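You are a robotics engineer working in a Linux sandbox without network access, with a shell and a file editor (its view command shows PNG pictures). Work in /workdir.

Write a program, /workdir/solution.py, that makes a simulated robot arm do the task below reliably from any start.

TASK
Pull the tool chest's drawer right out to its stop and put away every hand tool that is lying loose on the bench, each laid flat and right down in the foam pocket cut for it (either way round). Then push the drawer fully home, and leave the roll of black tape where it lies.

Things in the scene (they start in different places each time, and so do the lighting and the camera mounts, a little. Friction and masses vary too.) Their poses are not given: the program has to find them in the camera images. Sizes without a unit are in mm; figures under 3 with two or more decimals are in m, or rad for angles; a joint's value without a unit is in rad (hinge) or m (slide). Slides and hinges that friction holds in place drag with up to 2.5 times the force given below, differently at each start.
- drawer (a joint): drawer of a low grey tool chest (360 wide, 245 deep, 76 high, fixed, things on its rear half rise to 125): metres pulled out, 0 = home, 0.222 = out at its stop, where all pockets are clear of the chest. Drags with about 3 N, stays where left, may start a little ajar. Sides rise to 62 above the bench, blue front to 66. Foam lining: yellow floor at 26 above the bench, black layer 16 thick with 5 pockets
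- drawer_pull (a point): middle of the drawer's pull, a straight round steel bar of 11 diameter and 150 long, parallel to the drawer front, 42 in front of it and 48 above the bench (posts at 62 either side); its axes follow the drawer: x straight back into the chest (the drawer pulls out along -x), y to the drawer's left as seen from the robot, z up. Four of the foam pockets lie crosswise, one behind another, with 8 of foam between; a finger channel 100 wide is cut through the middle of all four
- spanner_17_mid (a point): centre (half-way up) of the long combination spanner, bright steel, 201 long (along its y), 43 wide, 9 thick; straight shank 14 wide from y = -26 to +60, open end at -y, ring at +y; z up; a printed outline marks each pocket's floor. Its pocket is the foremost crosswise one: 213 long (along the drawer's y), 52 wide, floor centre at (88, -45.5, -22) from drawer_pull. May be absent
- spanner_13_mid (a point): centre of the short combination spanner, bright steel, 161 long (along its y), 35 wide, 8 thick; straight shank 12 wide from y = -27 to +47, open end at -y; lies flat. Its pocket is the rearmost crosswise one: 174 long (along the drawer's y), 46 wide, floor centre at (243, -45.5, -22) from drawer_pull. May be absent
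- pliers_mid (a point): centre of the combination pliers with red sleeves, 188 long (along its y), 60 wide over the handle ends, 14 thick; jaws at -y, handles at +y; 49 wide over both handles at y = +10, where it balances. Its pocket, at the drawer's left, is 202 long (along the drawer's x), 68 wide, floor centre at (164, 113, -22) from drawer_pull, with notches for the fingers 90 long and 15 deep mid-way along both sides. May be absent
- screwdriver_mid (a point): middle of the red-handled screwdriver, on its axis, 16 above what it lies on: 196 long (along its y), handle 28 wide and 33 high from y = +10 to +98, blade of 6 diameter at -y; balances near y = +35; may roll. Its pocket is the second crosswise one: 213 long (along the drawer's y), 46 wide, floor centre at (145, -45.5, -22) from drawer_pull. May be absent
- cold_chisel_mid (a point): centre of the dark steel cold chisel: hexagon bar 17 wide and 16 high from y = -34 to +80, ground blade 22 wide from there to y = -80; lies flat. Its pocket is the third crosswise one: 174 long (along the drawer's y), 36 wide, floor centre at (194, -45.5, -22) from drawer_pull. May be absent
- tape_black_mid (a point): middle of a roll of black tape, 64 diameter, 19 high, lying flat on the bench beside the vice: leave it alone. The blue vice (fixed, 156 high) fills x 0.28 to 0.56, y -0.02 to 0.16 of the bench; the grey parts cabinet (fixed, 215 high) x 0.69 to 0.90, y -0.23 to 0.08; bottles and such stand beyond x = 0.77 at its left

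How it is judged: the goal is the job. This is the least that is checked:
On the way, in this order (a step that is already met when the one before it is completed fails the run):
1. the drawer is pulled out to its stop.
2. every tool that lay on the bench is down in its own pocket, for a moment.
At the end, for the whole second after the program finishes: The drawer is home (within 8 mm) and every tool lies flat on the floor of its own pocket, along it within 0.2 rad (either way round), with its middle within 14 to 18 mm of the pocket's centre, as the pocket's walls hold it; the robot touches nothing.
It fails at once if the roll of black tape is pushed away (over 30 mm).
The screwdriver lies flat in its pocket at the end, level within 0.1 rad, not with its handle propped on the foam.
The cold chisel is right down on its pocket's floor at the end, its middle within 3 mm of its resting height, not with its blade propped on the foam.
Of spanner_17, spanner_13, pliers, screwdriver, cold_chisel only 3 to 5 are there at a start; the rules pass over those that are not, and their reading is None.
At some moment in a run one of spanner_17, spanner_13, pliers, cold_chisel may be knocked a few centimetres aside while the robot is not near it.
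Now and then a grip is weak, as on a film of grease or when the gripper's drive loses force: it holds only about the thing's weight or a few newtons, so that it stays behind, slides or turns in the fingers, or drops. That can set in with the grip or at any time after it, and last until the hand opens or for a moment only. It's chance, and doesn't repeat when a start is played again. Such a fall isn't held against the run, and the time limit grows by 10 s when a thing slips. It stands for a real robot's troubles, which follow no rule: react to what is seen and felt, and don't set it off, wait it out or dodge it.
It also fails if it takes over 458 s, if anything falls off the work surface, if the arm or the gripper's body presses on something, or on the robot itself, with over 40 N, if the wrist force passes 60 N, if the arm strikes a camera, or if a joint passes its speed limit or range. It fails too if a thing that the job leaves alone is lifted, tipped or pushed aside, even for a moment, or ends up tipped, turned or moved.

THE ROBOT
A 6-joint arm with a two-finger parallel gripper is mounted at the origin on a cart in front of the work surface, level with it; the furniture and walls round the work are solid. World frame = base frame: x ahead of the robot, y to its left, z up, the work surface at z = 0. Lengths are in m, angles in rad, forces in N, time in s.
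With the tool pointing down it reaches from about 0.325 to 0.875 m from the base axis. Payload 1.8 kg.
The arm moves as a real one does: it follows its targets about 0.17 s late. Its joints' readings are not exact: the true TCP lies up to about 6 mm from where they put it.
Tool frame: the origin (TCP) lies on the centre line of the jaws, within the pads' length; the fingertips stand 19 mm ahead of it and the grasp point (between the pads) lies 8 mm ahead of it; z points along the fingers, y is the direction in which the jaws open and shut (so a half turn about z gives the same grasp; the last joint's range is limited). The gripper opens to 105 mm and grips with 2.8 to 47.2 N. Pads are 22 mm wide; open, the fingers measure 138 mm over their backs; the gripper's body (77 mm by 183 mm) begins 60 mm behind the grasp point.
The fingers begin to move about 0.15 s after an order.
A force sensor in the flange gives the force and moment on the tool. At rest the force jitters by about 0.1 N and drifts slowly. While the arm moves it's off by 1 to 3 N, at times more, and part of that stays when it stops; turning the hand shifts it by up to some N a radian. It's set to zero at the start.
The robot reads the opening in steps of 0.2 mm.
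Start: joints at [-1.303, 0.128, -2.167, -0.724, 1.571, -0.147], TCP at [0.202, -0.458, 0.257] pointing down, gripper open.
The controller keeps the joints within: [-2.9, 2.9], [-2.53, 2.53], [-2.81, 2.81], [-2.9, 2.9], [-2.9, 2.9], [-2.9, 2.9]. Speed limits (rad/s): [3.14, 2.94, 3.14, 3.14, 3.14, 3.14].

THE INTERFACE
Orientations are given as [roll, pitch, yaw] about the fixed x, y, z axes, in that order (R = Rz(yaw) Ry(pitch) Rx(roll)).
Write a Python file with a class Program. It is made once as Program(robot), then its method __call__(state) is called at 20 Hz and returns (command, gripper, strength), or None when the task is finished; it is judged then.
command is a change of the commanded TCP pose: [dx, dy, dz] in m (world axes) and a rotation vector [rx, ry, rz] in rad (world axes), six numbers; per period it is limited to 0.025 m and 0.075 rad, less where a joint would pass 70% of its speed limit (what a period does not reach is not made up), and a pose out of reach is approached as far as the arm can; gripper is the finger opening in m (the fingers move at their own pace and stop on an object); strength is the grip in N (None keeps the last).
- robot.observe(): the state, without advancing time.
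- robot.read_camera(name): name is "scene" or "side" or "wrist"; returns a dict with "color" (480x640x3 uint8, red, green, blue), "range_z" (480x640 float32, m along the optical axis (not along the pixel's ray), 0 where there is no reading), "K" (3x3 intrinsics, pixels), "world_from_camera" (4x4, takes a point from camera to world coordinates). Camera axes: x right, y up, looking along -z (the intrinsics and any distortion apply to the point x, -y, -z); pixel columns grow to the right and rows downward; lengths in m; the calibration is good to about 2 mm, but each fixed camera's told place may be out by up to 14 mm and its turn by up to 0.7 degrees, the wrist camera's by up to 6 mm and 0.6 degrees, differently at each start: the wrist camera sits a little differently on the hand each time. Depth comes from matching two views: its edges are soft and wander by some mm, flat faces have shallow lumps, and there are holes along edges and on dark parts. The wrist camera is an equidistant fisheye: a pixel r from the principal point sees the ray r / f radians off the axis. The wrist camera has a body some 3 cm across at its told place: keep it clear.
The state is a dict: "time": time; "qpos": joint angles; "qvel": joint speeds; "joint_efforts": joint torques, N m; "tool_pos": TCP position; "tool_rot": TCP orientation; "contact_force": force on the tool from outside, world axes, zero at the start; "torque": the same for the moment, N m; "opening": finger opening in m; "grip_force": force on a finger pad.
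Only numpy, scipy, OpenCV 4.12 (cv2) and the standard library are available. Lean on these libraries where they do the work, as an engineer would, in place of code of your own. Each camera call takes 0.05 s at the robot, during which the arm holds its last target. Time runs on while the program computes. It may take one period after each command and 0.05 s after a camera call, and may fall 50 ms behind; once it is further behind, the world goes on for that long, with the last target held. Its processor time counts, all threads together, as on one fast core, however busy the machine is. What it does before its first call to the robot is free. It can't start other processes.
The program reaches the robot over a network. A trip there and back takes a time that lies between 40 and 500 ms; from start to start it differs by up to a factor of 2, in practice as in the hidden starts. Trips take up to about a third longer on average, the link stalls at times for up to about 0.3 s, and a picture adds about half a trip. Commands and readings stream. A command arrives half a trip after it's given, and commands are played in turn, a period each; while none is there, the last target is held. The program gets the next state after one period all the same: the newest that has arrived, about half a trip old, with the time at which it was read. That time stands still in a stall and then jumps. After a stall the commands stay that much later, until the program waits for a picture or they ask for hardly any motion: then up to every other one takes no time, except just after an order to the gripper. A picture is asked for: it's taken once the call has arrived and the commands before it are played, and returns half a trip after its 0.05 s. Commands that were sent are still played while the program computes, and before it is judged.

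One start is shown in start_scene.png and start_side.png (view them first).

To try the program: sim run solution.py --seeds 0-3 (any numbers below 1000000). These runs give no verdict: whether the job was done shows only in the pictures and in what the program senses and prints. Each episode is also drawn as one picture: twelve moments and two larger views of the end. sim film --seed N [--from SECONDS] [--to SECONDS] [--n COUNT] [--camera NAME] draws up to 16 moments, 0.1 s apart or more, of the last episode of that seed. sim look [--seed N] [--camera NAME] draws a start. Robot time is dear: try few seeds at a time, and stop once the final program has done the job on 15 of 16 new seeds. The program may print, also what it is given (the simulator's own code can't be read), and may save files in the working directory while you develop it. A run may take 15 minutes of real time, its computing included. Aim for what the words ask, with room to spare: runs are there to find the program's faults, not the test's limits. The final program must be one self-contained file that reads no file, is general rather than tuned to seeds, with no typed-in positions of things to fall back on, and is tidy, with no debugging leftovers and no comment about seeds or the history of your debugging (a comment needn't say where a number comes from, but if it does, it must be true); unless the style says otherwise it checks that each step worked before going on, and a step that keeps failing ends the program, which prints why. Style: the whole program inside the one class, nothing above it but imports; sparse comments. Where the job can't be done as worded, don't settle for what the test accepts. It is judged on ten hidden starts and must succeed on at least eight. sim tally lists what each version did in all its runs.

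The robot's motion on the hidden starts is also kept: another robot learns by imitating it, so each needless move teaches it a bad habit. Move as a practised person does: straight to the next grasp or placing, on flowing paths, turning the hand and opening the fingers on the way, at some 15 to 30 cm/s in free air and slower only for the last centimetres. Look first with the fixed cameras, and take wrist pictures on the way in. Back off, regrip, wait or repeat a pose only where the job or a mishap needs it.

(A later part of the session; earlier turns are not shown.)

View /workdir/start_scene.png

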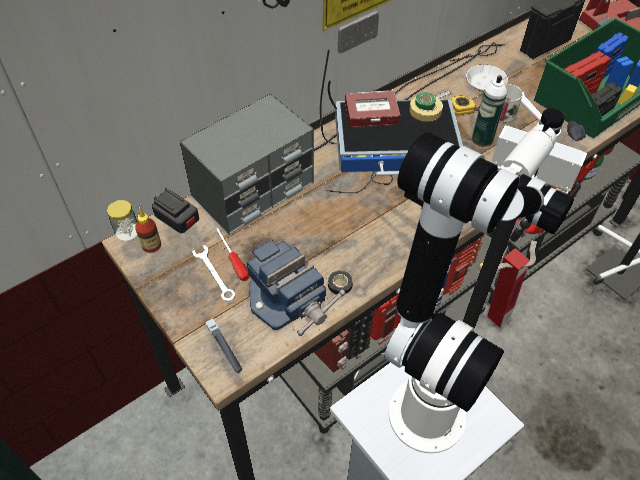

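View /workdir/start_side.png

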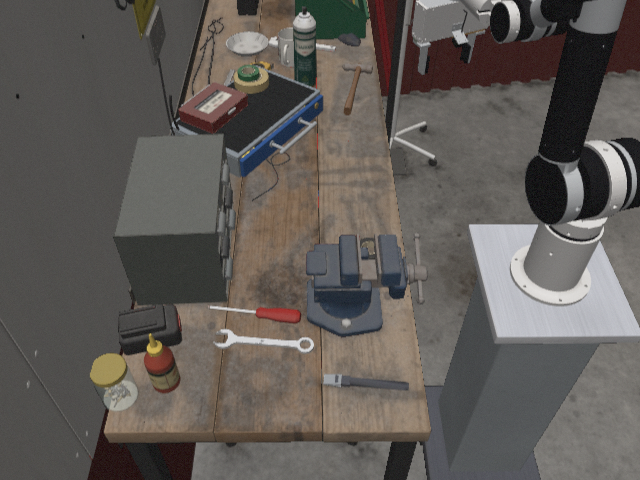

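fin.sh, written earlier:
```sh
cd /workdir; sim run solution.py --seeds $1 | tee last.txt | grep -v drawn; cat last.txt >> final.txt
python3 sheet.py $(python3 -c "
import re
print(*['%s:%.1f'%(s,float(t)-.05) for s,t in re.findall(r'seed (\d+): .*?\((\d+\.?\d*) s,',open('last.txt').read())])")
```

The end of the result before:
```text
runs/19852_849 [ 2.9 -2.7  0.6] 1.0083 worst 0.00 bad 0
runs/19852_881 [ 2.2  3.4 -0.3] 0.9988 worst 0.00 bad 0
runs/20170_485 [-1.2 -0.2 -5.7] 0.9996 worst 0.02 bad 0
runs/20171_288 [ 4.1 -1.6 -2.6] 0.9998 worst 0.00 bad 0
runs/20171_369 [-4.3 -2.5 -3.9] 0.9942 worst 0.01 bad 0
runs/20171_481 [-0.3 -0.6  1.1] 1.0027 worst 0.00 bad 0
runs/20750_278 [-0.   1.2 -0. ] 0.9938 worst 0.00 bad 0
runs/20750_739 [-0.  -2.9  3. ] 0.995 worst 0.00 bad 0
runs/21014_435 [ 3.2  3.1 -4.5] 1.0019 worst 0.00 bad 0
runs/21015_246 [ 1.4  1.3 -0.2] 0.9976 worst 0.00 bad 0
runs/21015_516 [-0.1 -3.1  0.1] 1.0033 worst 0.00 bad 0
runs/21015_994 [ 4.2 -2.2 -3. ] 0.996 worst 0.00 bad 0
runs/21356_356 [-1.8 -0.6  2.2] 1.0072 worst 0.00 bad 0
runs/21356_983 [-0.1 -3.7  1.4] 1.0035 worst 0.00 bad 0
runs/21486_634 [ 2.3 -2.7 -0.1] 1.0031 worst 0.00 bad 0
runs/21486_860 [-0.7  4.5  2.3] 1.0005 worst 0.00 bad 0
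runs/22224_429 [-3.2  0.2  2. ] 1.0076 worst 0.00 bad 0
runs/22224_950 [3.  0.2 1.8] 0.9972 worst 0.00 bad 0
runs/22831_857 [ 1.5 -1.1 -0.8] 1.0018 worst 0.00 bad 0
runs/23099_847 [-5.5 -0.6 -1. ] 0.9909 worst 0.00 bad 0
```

```bash
cd /workdir && ls d/start_* | wc -l; cat t1.py; python3 t1.py 2>&1 | cut -c1-200 | tail -45
```

```text
8
from lib import *
import time,solution
class Fake:
    def __init__(s,d): s.d=d
    def read_camera(s,n): return s.d[n]
    def observe(s): return s.d['state']
ims=[]
for i in range(8):
    d=pickle.load(open(f'd/start_{i}.pkl','rb'));p=solution.Program(Fake(d));p.state=d['state']
    t=time.process_time();p.survey();print(i,'t',round(time.process_time()-t,2),'drawer',p.drawer.pos,round(p.drawer.yaw,3))
    for k,v in p.loose.items(): print('   ',k,v.pos,round(v.yaw,2),round(float(v.score),2))
    views=[p.look('side'),p.look('scene')]
    ms=[p.refine(v,p.label(v),m) for v in views for m in p.match(v,p.label(v),list(p.TOOLS),None)];print('    ',[(m.kind[-4:],round(m.pos[1],2).item(),round(m.score,2).item()) for m in ms if m.score>.3 and m.score<p.loose.get(m.kind,m).score-.1 or m.kind not in p.loose])
    ms=[m for m in ms if not any(p.coincide(m,o) for o in p.loose.values())]
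    if ms: m=max(ms,key=lambda m:m.score);print('    best false',m.kind,m.pos,m.score)
    pal=np.array([[0,90,0],[0,0,255],[255,255,255],[255,120,0],[0,0,0]],'u1')
    ims.append(np.hstack([pal[p.label(views[0])][150:450,100:450],pal[p.label(views[1])][130:430,90:440]]))
cv2.imwrite('m1.png',np.vstack([np.hstack(ims[i:i+2]) for i in range(0,8,2)]))
1 t 0.97 drawer [ 0.5443 -0.4129  0.    ] -0.7
    spanner_17 [0.4104 0.2763 0.    ] 0.04 0.93
    spanner_13 [ 0.5827 -0.0828  0.    ] 0.04 0.92
    screwdriver [0.6595 0.2702 0.    ] -0.06 0.88
    pliers [0.6282 0.1773 0.    ] 0.03 0.87
     [('r_17', 0.27, 0.74), ('r_17', 0.27, 0.5), ('r_17', -0.09, 0.46), ('r_13', -0.09, 0.74), ('r_13', -0.09, 0.58), ('r_13', 0.27, 0.42), ('isel', -0.09, 0.36), ('iers', 0.17, 0.49), ('iver', 0.27, 
2 t 0.62 drawer [ 0.545  -0.4204  0.    ] -0.611
    spanner_13 [ 0.5882 -0.1048  0.    ] 0.07 0.91
    spanner_17 [0.4236 0.2708 0.    ] -0.11 0.89
    screwdriver [0.6432 0.091  0.    ] -0.11 0.76
    pliers [0.6458 0.1609 0.    ] -0.05 0.75
     [('r_17', 0.26, 0.58), ('r_17', -0.1, 0.38), ('r_13', 0.26, 0.49), ('r_13', 0.26, 0.52), ('iers', 0.16, 0.47), ('iver', 0.09, 0.4), ('r_17', 0.27, 0.57), ('r_17', -0.09, 0.37), ('r_13', 0.27, 0.5
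    best false screwdriver [0.4702 0.0184 0.    ] 0.2725
3 t 0.63 drawer [ 0.5387 -0.4121  0.    ] -0.704
    spanner_13 [0.4191 0.2654 0.    ] -0.12 0.93
    cold_chisel [0.6608 0.2492 0.    ] -0.04 0.87
    pliers [ 0.5924 -0.101   0.    ] -0.01 0.86
    spanner_17 [0.6379 0.0943 0.    ] 0.1 0.81
     [('r_17', 0.1, 0.53), ('r_17', 0.28, 0.46), ('r_13', 0.09, 0.47), ('r_13', 0.1, 0.42), ('isel', 0.25, 0.56), ('isel', 0.25, 0.52), ('iers', -0.1, 0.7), ('iers', -0.09, 0.47), ('iver', -0.01, 0.3)
    best false screwdriver [ 0.422  -0.0107  0.    ] 0.29999999999999993
4 t 0.65 drawer [ 0.5217 -0.3981  0.    ] -0.686
    spanner_13 [ 0.5905 -0.0764  0.    ] 0.13 0.92
    pliers [0.4336 0.2896 0.    ] -0.07 0.9
    screwdriver [0.6155 0.1913 0.    ] -0.17 0.9
    cold_chisel [0.6568 0.2646 0.    ] -0.01 0.88
     [('r_17', -0.07, 0.21), ('r_17', -0.09, 0.52), ('r_17', 0.0, 0.29), ('r_13', -0.09, 0.55), ('isel', 0.26, 0.62), ('isel', 0.26, 0.36), ('iers', 0.29, 0.58), ('iver', 0.2, 0.37), ('iver', 0.27, 0.
    best false spanner_13 [ 0.4529 -0.0402  0.    ] 0.29999999999999993
5 t 0.62 drawer [ 0.5528 -0.4165  0.    ] -0.66
    spanner_13 [0.6295 0.0884 0.    ] 0.12 0.94
    pliers [0.4322 0.2757 0.    ] -0.01 0.89
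    spanner_17 [0.6341 0.1675 0.    ] 0.12 0.87
     [('r_17', 0.17, 0.58), ('r_17', 0.09, 0.42), ('r_13', 0.16, 0.51), ('r_13', 0.17, 0.46), ('iers', 0.26, 0.62), ('iver', 0.24, 0.37), ('iver', 0.28, 0.37), ('r_17', 0.18, 0.59), ('r_17', 0.1, 0.47
    best false screwdriver [0.5134 0.044  0.    ] 0.2865
6 t 0.62 drawer [ 0.559  -0.4267  0.    ] -0.671
    spanner_17 [ 0.5838 -0.0887  0.    ] 0.01 0.91
    pliers [0.6691 0.2405 0.    ] 0.08 0.9
    cold_chisel [0.6456 0.0795 0.    ] -0.0 0.81
     [('r_17', -0.11, 0.71), ('r_17', -0.11, 0.52), ('r_13', -0.11, 0.44), ('r_13', -0.11, 0.4), ('r_13', -0.17, 0.3), ('isel', 0.08, 0.69), ('isel', 0.08, 0.65), ('iers', 0.23, 0.53), ('iver', 0.23, 
    best false spanner_17 [ 0.3227 -0.019   0.    ] 0.29999999999999993
7 t 0.59 drawer [ 0.5572 -0.3905  0.    ] -0.647
    screwdriver [0.6538 0.273  0.    ] -0.15 0.93
    spanner_13 [0.6267 0.1047 0.    ] -0.01 0.91
    pliers [ 0.5822 -0.0972  0.    ] 0.05 0.81
     [('r_17', 0.11, 0.44), ('r_17', 0.11, 0.54), ('r_13', 0.11, 0.6), ('isel', 0.11, 0.28), ('iers', -0.09, 0.42), ('iver', 0.28, 0.36), ('r_17', 0.1, 0.42), ('r_17', 0.09, 0.41), ('r_13', 0.1, 0.71)
    best false screwdriver [ 0.4149 -0.042   0.    ] 0.29999999999999993
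```

```bash
cd /workdir && awk 'length>120' solution.py; python3 -m pyflakes solution.py; md5sum solution.py; sim run solution.py --seeds 113 | grep -v drawn; : > final.txt; sh fin.sh 116-119
```

View /workdir/m1.png

```text
cfbbfa7dad8885deb2c7c53bd649d4ff  solution.py
seed 113: ran (75.68 s, 2.73 s of it while the program computed)
  peaks (forces smoothed over 0.04 s; joint_speed as a share of its limit): {'wrist_N': 21.65, 'joint_speed': 0.4}
  printed:
    Put away: cold_chisel, spanner_13, spanner_17, pliers, screwdriver.
1 run
seed 116: ran (57.83 s, 1.53 s of it while the program computed)
  peaks (forces smoothed over 0.04 s; joint_speed as a share of its limit): {'wrist_N': 23.87, 'joint_speed': 0.4}
  printed:
    Put away: cold_chisel, spanner_17, screwdriver.
seed 117: ran (77.76 s, 2.27 s of it while the program computed)
  peaks (forces smoothed over 0.04 s; joint_speed as a share of its limit): {'wrist_N': 24.0, 'joint_speed': 0.4}
  printed:
    Put away: cold_chisel, spanner_13, pliers, spanner_17, screwdriver.
seed 118: ran (80.24 s, 2.48 s of it while the program computed)
  peaks (forces smoothed over 0.04 s; joint_speed as a share of its limit): {'wrist_N': 25.56, 'joint_speed': 0.4}
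  printed:
    Put away: cold_chisel, spanner_17, pliers, spanner_13, screwdriver.
seed 119: ran (52.03 s, 1.69 s of it while the program computed)
  peaks (forces smoothed over 0.04 s; joint_speed as a share of its limit): {'wrist_N': 28.43, 'joint_speed': 0.4}
  printed:
    Put away: cold_chisel, spanner_13, pliers.
4 run
```

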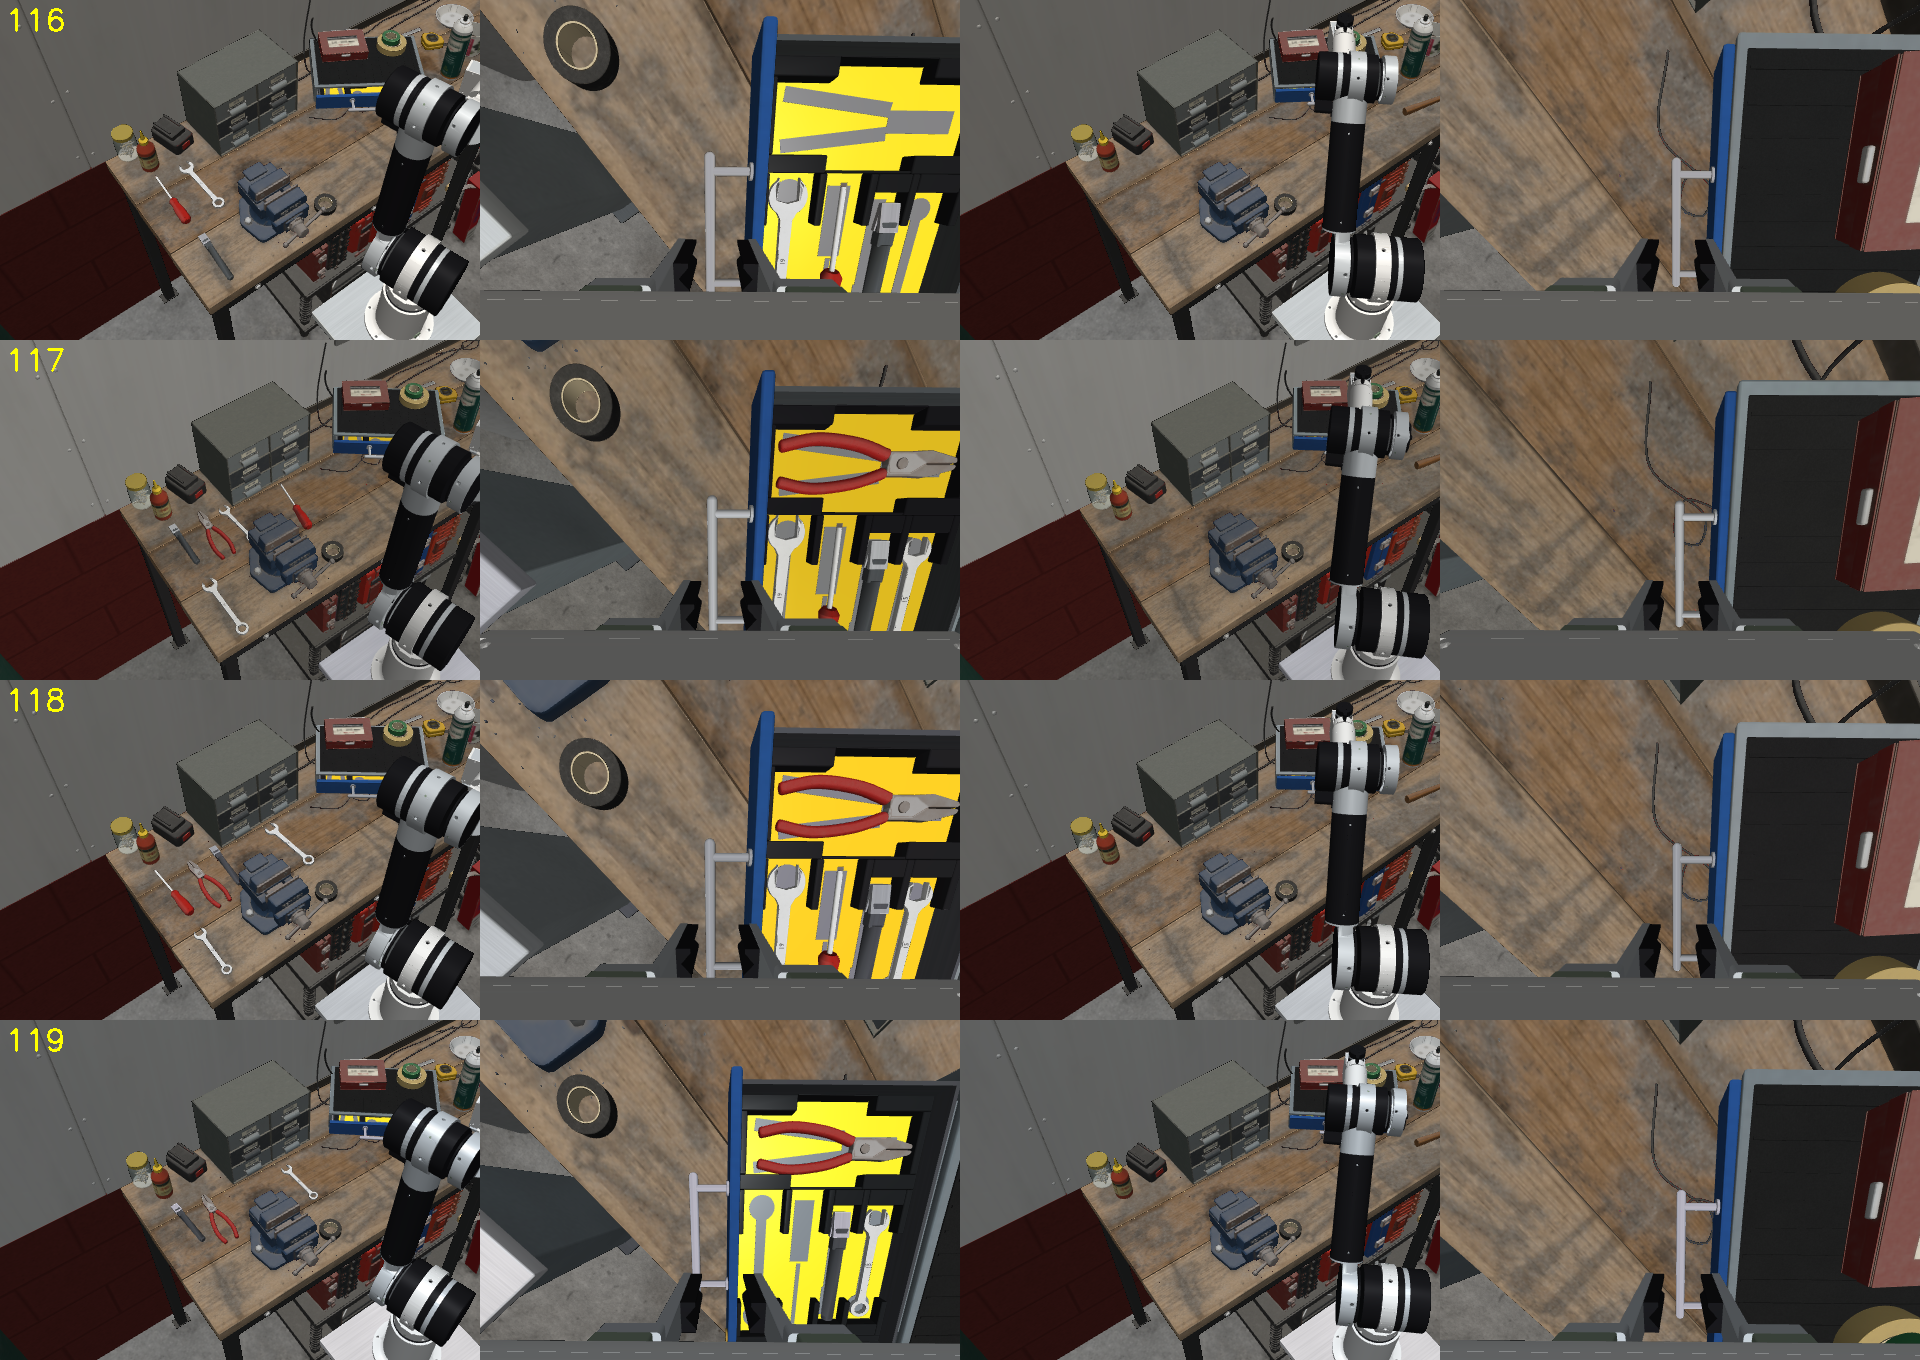

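```bash
cd /workdir && sh fin.sh 120-123
```

View /workdir/m1.png

```text
seed 120: ran (50.74 s, 1.47 s of it while the program computed)
  peaks (forces smoothed over 0.04 s; joint_speed as a share of its limit): {'wrist_N': 21.81, 'joint_speed': 0.39}
  printed:
    Put away: cold_chisel, spanner_13, spanner_17.
seed 121: ran (49.94 s, 1.28 s of it while the program computed)
  peaks (forces smoothed over 0.04 s; joint_speed as a share of its limit): {'wrist_N': 22.65, 'joint_speed': 0.4}
  printed:
    Put away: pliers, spanner_17, spanner_13.
seed 122: ran (62.18 s, 1.91 s of it while the program computed)
  peaks (forces smoothed over 0.04 s; joint_speed as a share of its limit): {'wrist_N': 26.58, 'joint_speed': 0.39}
  printed:
    Put away: cold_chisel, spanner_13, pliers, screwdriver.
seed 123: ran (57.11 s, 1.45 s of it while the program computed)
  peaks (forces smoothed over 0.04 s; joint_speed as a share of its limit): {'wrist_N': 24.19, 'joint_speed': 0.4}
  printed:
    Put away: cold_chisel, spanner_13, screwdriver.
4 run
```

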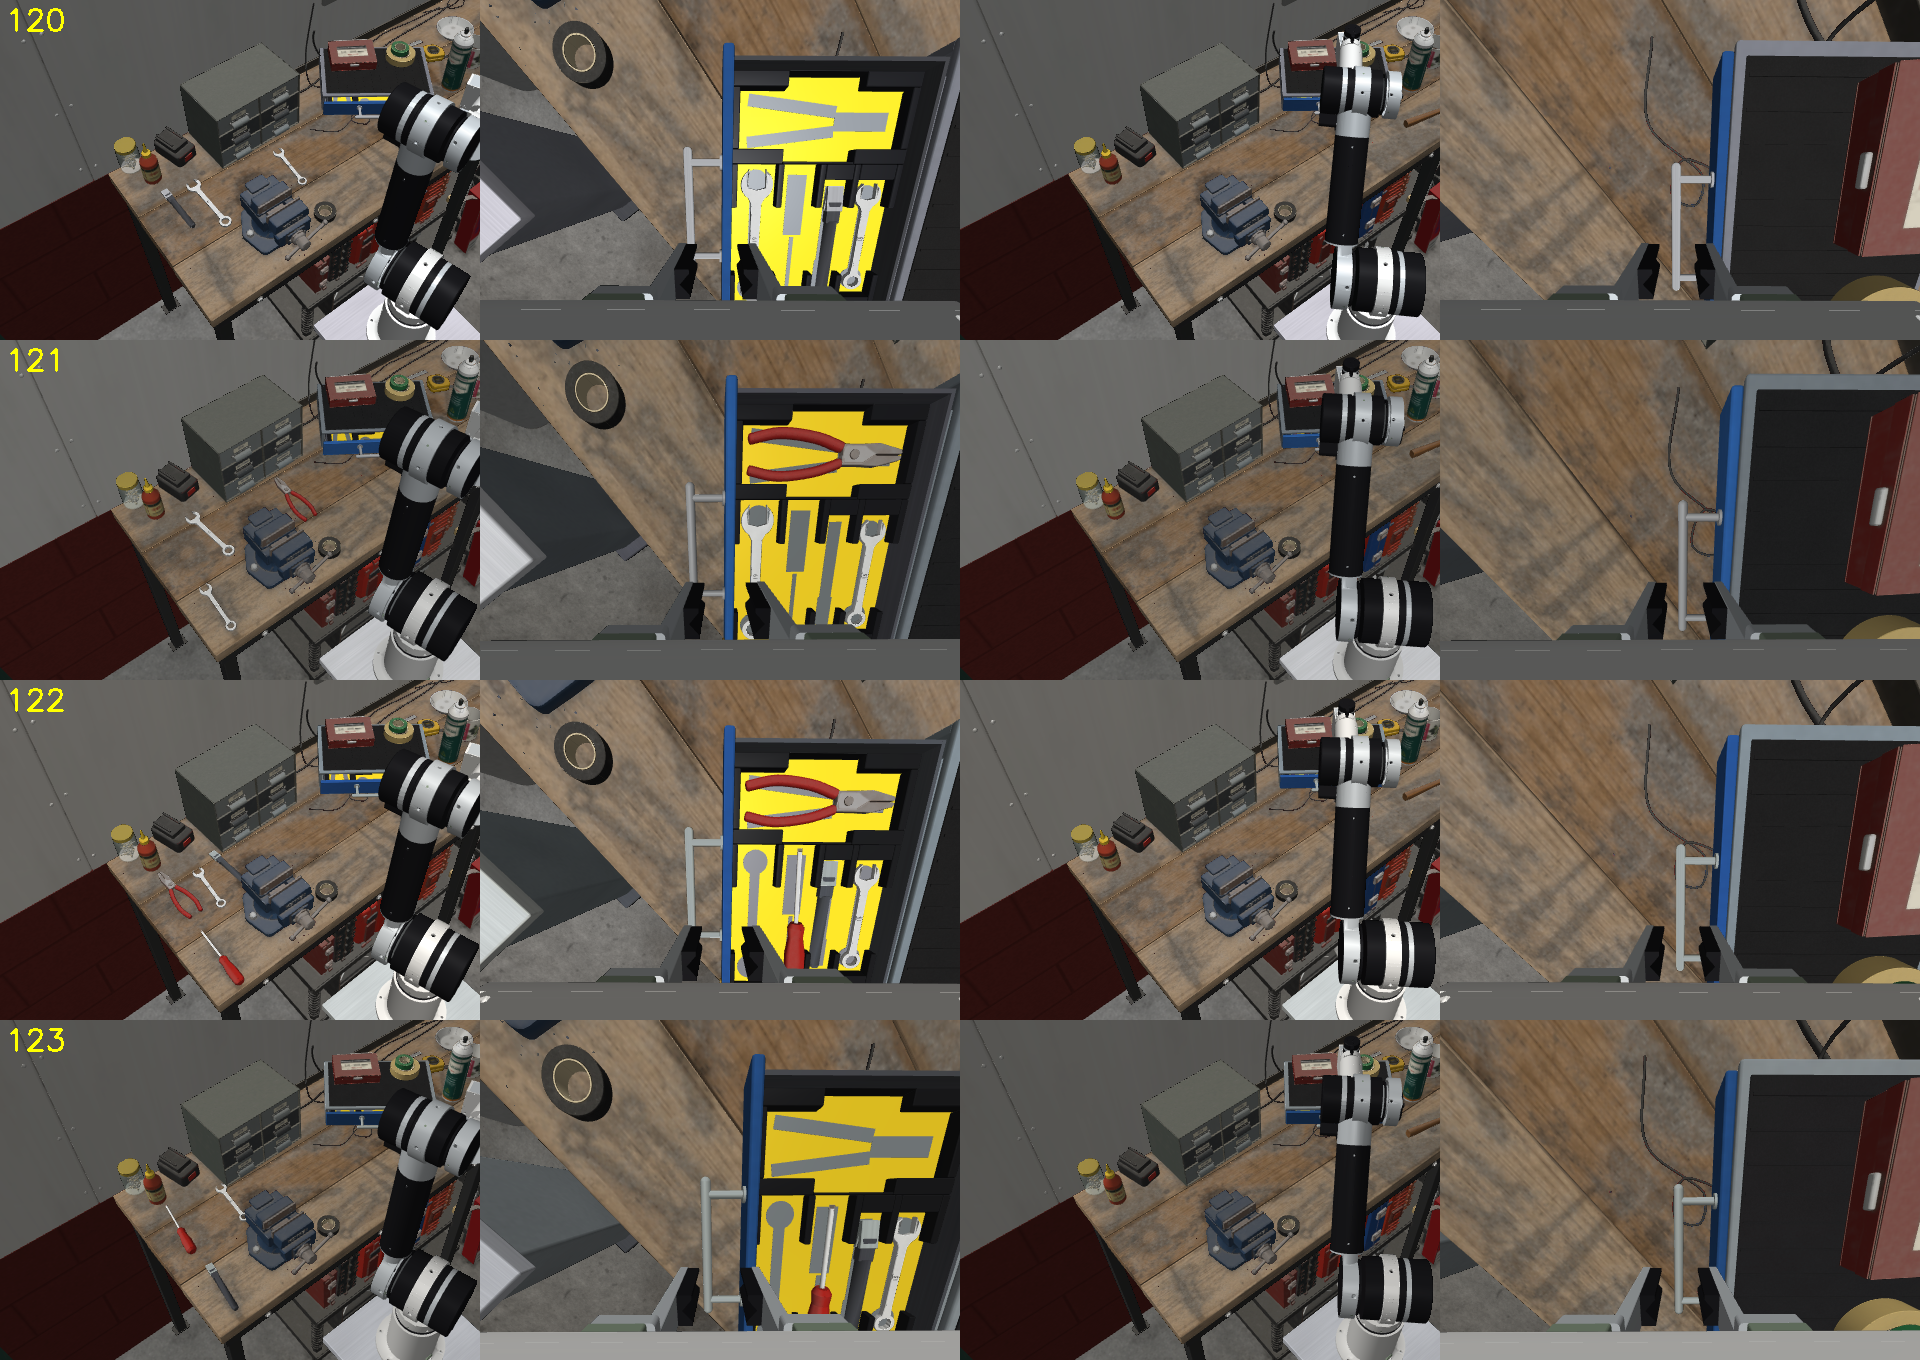

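```bash
cd /workdir && sh fin.sh 124-127
```

View /workdir/m1.png

```text
seed 124: ran (52.93 s, 1.67 s of it while the program computed)
  peaks (forces smoothed over 0.04 s; joint_speed as a share of its limit): {'wrist_N': 27.67, 'joint_speed': 0.4}
  printed:
    Put away: cold_chisel, pliers, spanner_17.
seed 125: ran (75.99 s, 2.4 s of it while the program computed)
  peaks (forces smoothed over 0.04 s; joint_speed as a share of its limit): {'wrist_N': 29.46, 'joint_speed': 0.39}
  printed:
    Put away: cold_chisel, spanner_13, spanner_17, pliers, screwdriver.
seed 126: ran (62.09 s, 2.13 s of it while the program computed)
  peaks (forces smoothed over 0.04 s; joint_speed as a share of its limit): {'wrist_N': 26.6, 'joint_speed': 0.4}
  printed:
    Put away: cold_chisel, pliers, spanner_13, spanner_17.
seed 127: ran (75.49 s, 2.18 s of it while the program computed)
  peaks (forces smoothed over 0.04 s; joint_speed as a share of its limit): {'wrist_N': 28.14, 'joint_speed': 0.4}
  printed:
    Put away: cold_chisel, pliers, spanner_13, spanner_17, screwdriver.
4 run
```

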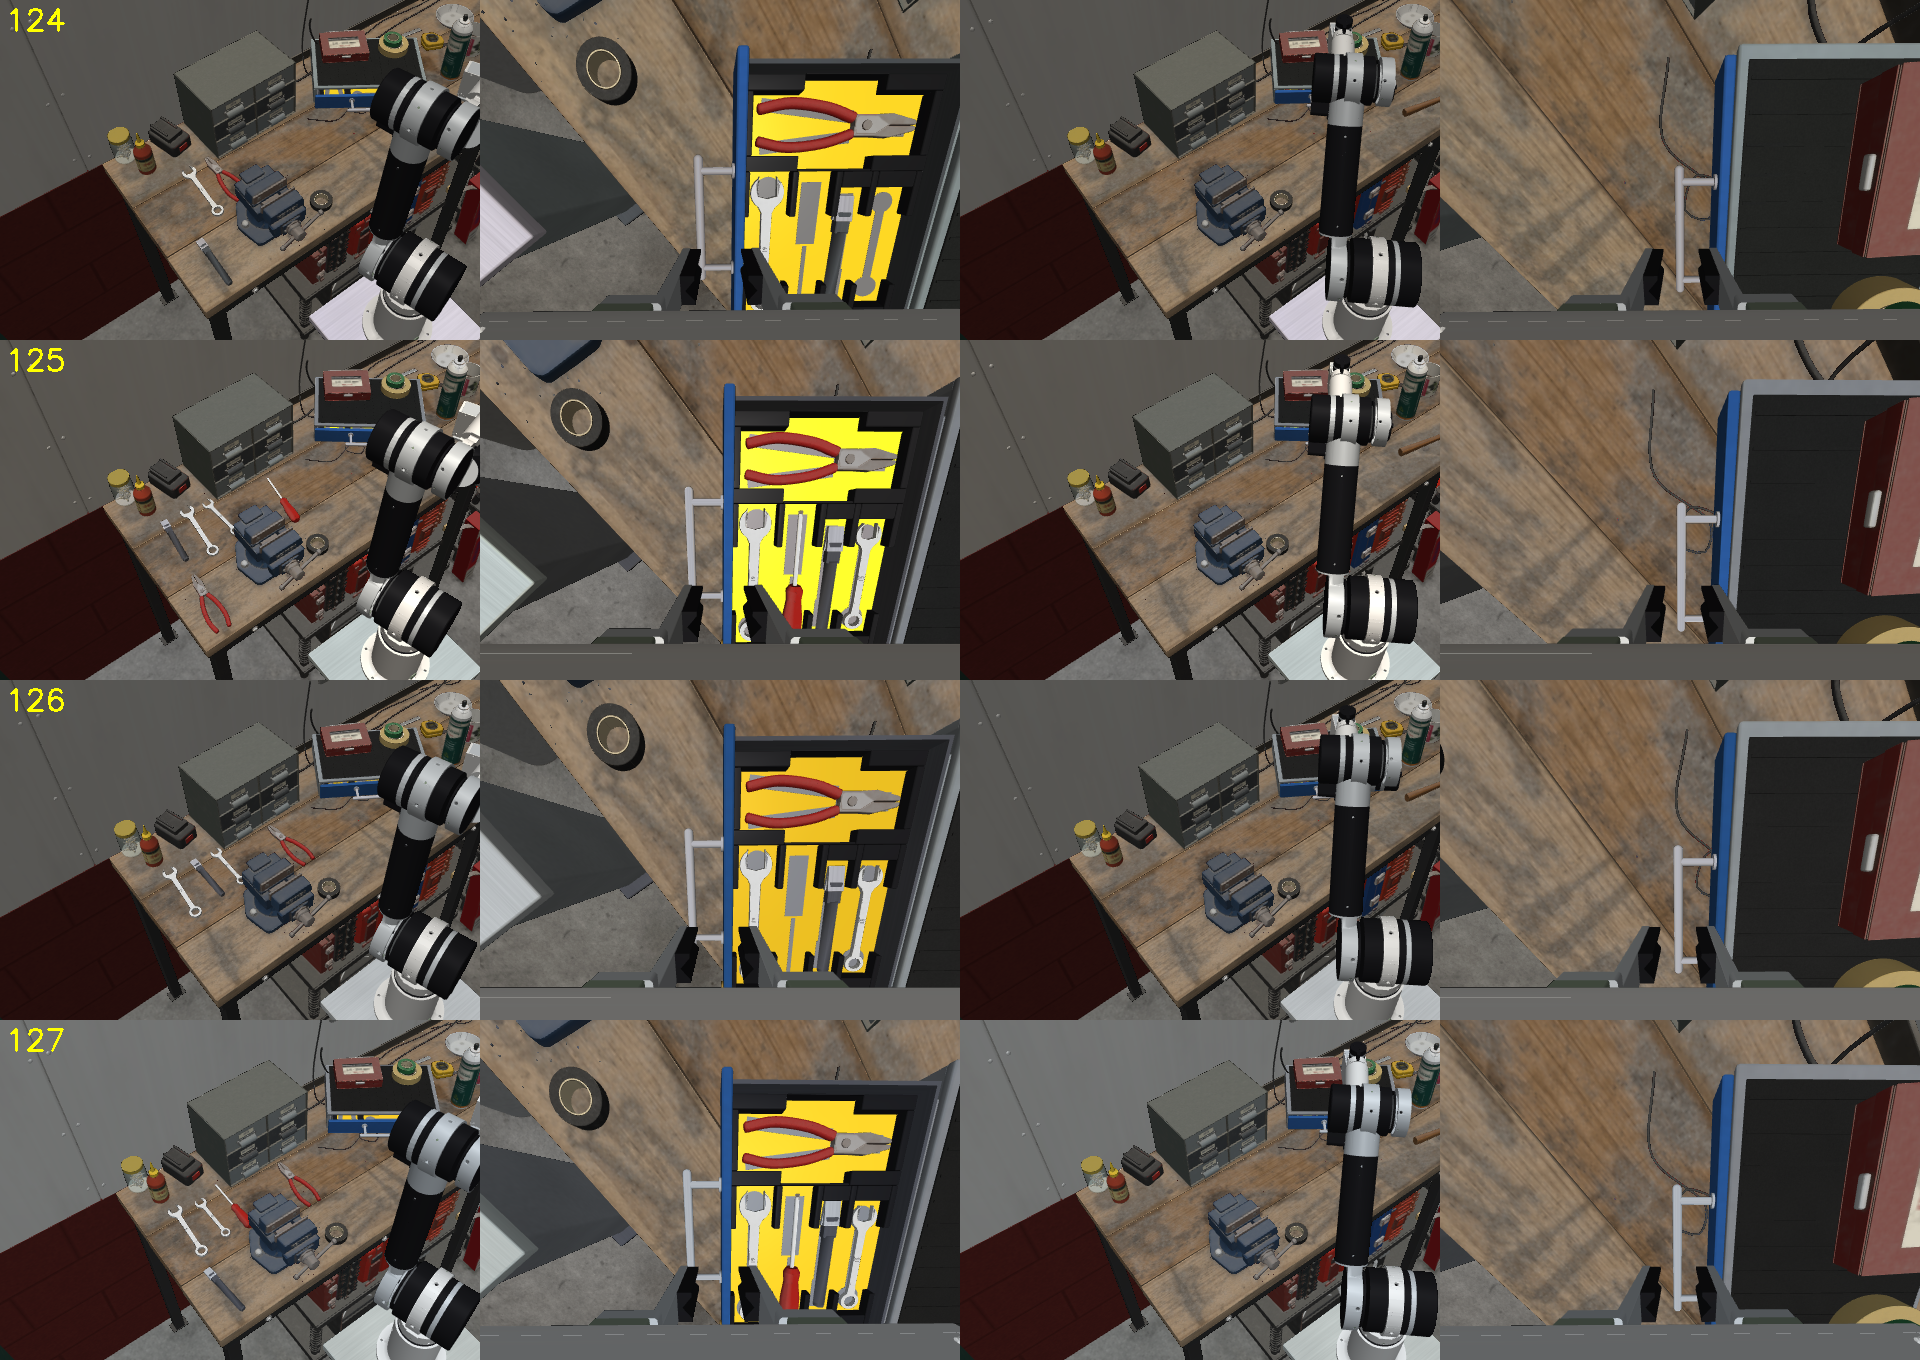

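```bash
cd /workdir && sh fin.sh 128-131; md5sum solution.py; sim tally | tail -12; head -14 solution.py; grep -n -i "seed\|debug\|open(" solution.py
```

View /workdir/m1.png

```text
seed 128: ran (75.88 s, 2.19 s of it while the program computed)
  peaks (forces smoothed over 0.04 s; joint_speed as a share of its limit): {'wrist_N': 24.81, 'joint_speed': 0.4}
  printed:
    Put away: cold_chisel, pliers, spanner_13, spanner_17, screwdriver.
seed 129: ran (60.96 s, 2.23 s of it while the program computed)
  peaks (forces smoothed over 0.04 s; joint_speed as a share of its limit): {'wrist_N': 24.4, 'joint_speed': 0.39}
  printed:
    Put away: cold_chisel, pliers, spanner_17, spanner_13.
seed 130: ran (54.35 s, 1.73 s of it while the program computed)
  peaks (forces smoothed over 0.04 s; joint_speed as a share of its limit): {'wrist_N': 30.26, 'joint_speed': 0.4}
  printed:
    Put away: cold_chisel, spanner_17, screwdriver.
seed 131: ran (50.51 s, 1.58 s of it while the program computed)
  peaks (forces smoothed over 0.04 s; joint_speed as a share of its limit): {'wrist_N': 27.81, 'joint_speed': 0.4}
  printed:
    Put away: cold_chisel, pliers, screwdriver.
4 run
cfbbfa7dad8885deb2c7c53bd649d4ff  solution.py
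version 8, dbg.py: 4 runs, on seeds 0,3,6-7; peak wrist force 30 N, highest fall 2 mm, largest shift of a thing to be left alone 0 mm
version 9, dbg_drop.py: 4 runs, on seeds 8-11; peak wrist force 44 N, highest fall 133 mm, largest shift of a thing to be left alone 0 mm
version 10, dbg_drop.py: 2 runs, on seeds 12-13; peak wrist force 47 N, highest fall 28 mm, largest shift of a thing to be left alone 0 mm
version 11, dbg_drop.py: 2 runs, on seeds 14-15; peak wrist force 29 N, highest fall 8 mm, largest shift of a thing to be left alone 0 mm
version 12, dbg_drop.py: 2 runs, on seeds 12-13; peak wrist force 60 N, highest fall 28 mm, largest shift of a thing to be left alone 0 mm
version 13, dbg_drop.py: 2 runs, on seeds 12-13; peak wrist force 23 N, highest fall 34 mm, largest shift of a thing to be left alone 0 mm
version 14, dbg_drop.py: 2 runs, on seeds 16-17; peak wrist force 25 N, highest fall 151 mm, largest shift of a thing to be left alone 0 mm
version 15, solution.py: 12 runs, on seeds 100-111; peak wrist force 29 N, highest fall 1 mm, largest shift of a thing to be left alone 0 mm
version 16, dbg.py: 1 runs, on seeds 111; peak wrist force 24 N, highest fall 0 mm, largest shift of a thing to be left alone 0 mm
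version 17, solution.py: 4 runs, on seeds 112-115; peak wrist force 29 N, highest fall 0 mm, largest shift of a thing to be left alone 0 mm
version 18, dbg.py: 1 runs, on seeds 113; peak wrist force 24 N, highest fall 0 mm, largest shift of a thing to be left alone 0 mm
version 19, solution.py as it stands: 17 runs, on seeds 113,116-131; peak wrist force 30 N, highest fall 6 mm, largest shift of a thing to be left alone 0 mm
from itertools import product
from types import SimpleNamespace as Record

import cv2
import numpy as np
from scipy.ndimage import gaussian_filter1d, map_coordinates
from scipy.optimize import least_squares, minimize
from scipy.spatial import ConvexHull
from scipy.spatial.transform import Rotation


class Program:
    """Opens the chest's drawer, lays each loose tool in its pocket and shuts the drawer."""
```

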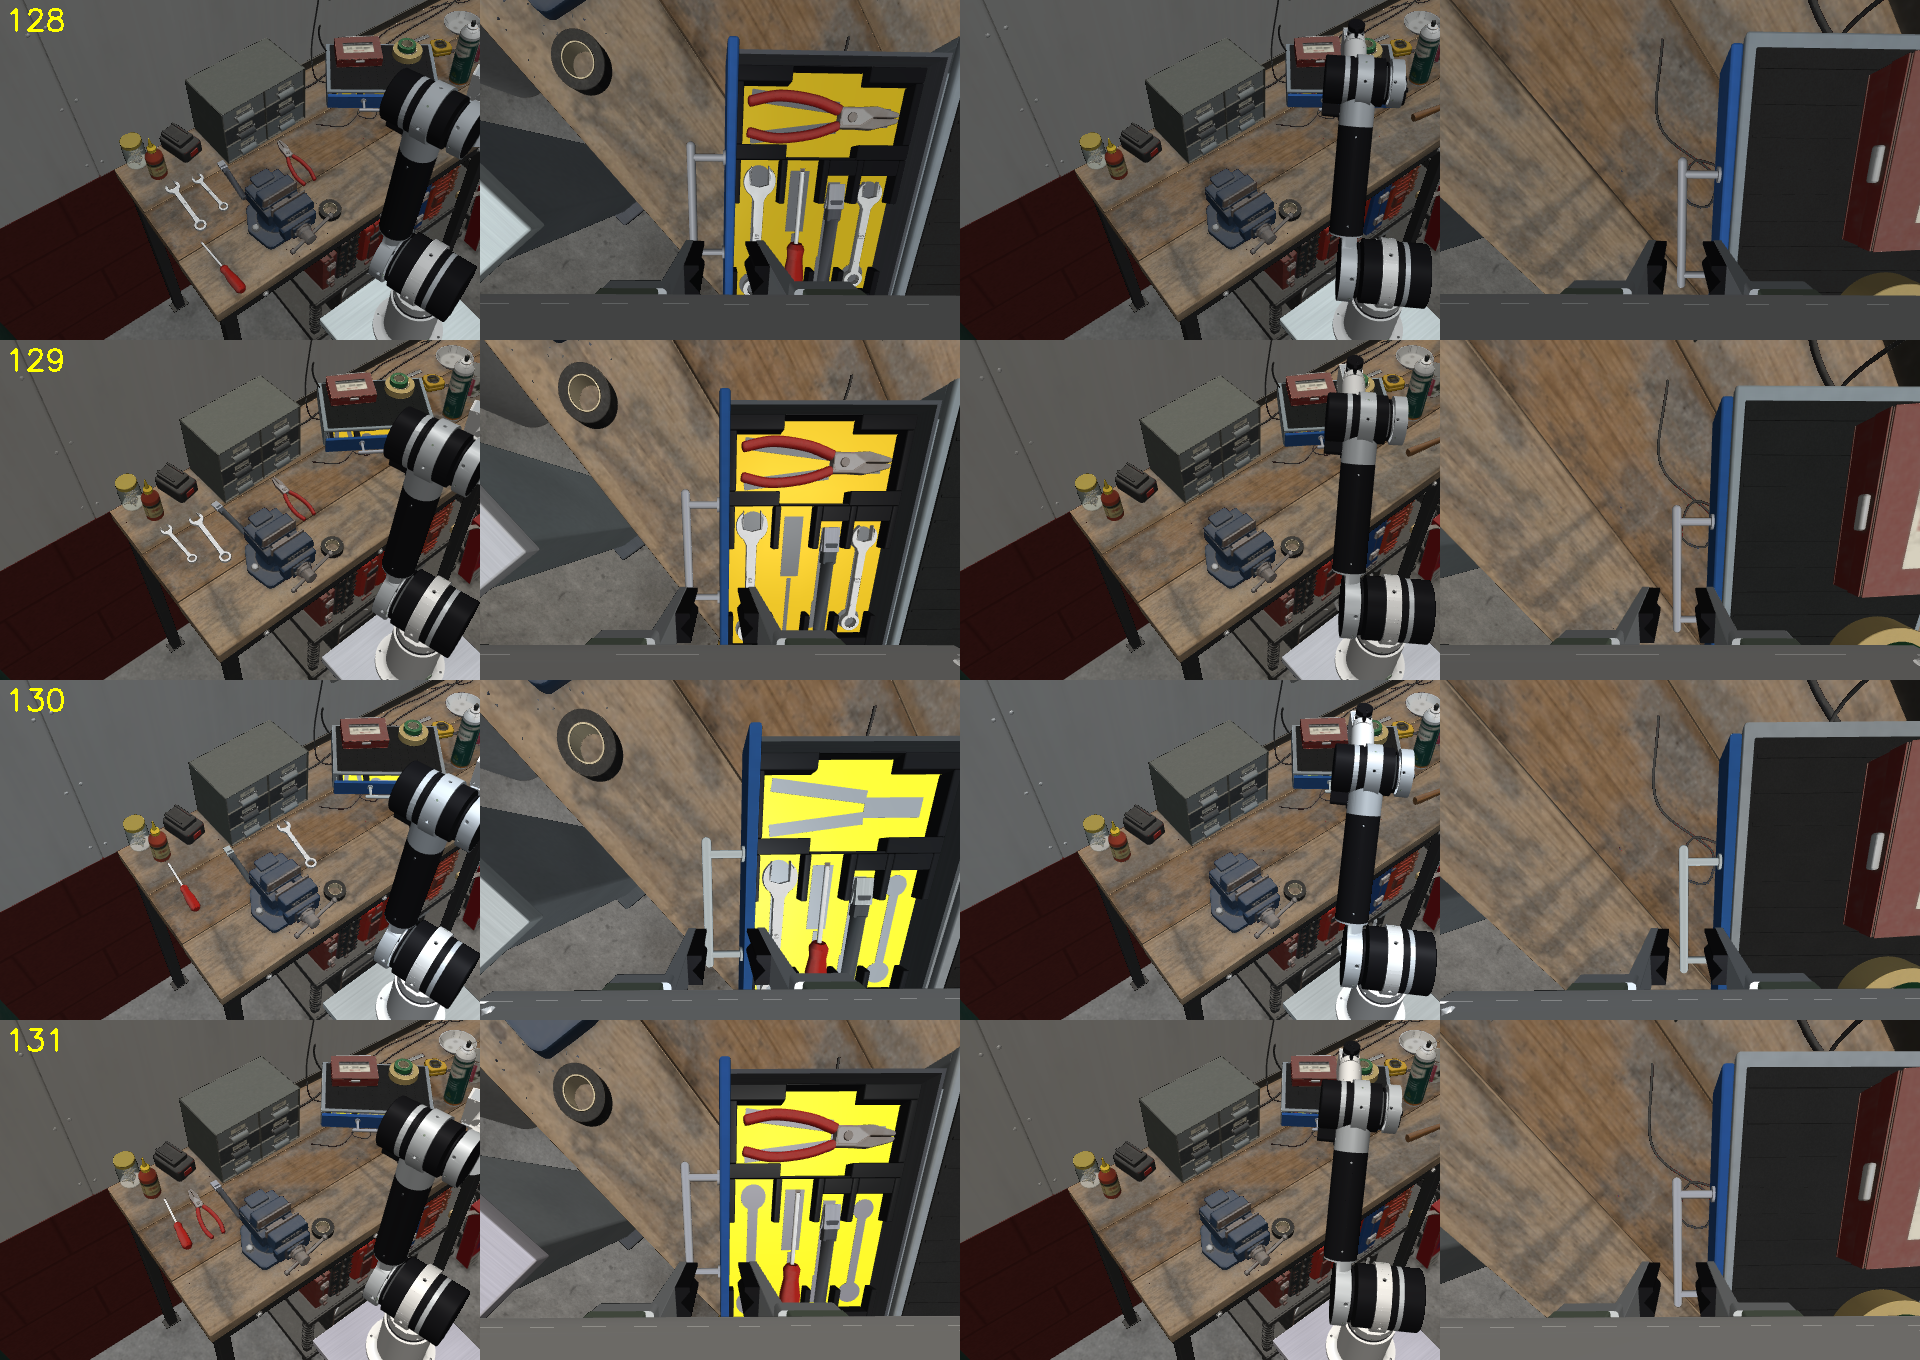

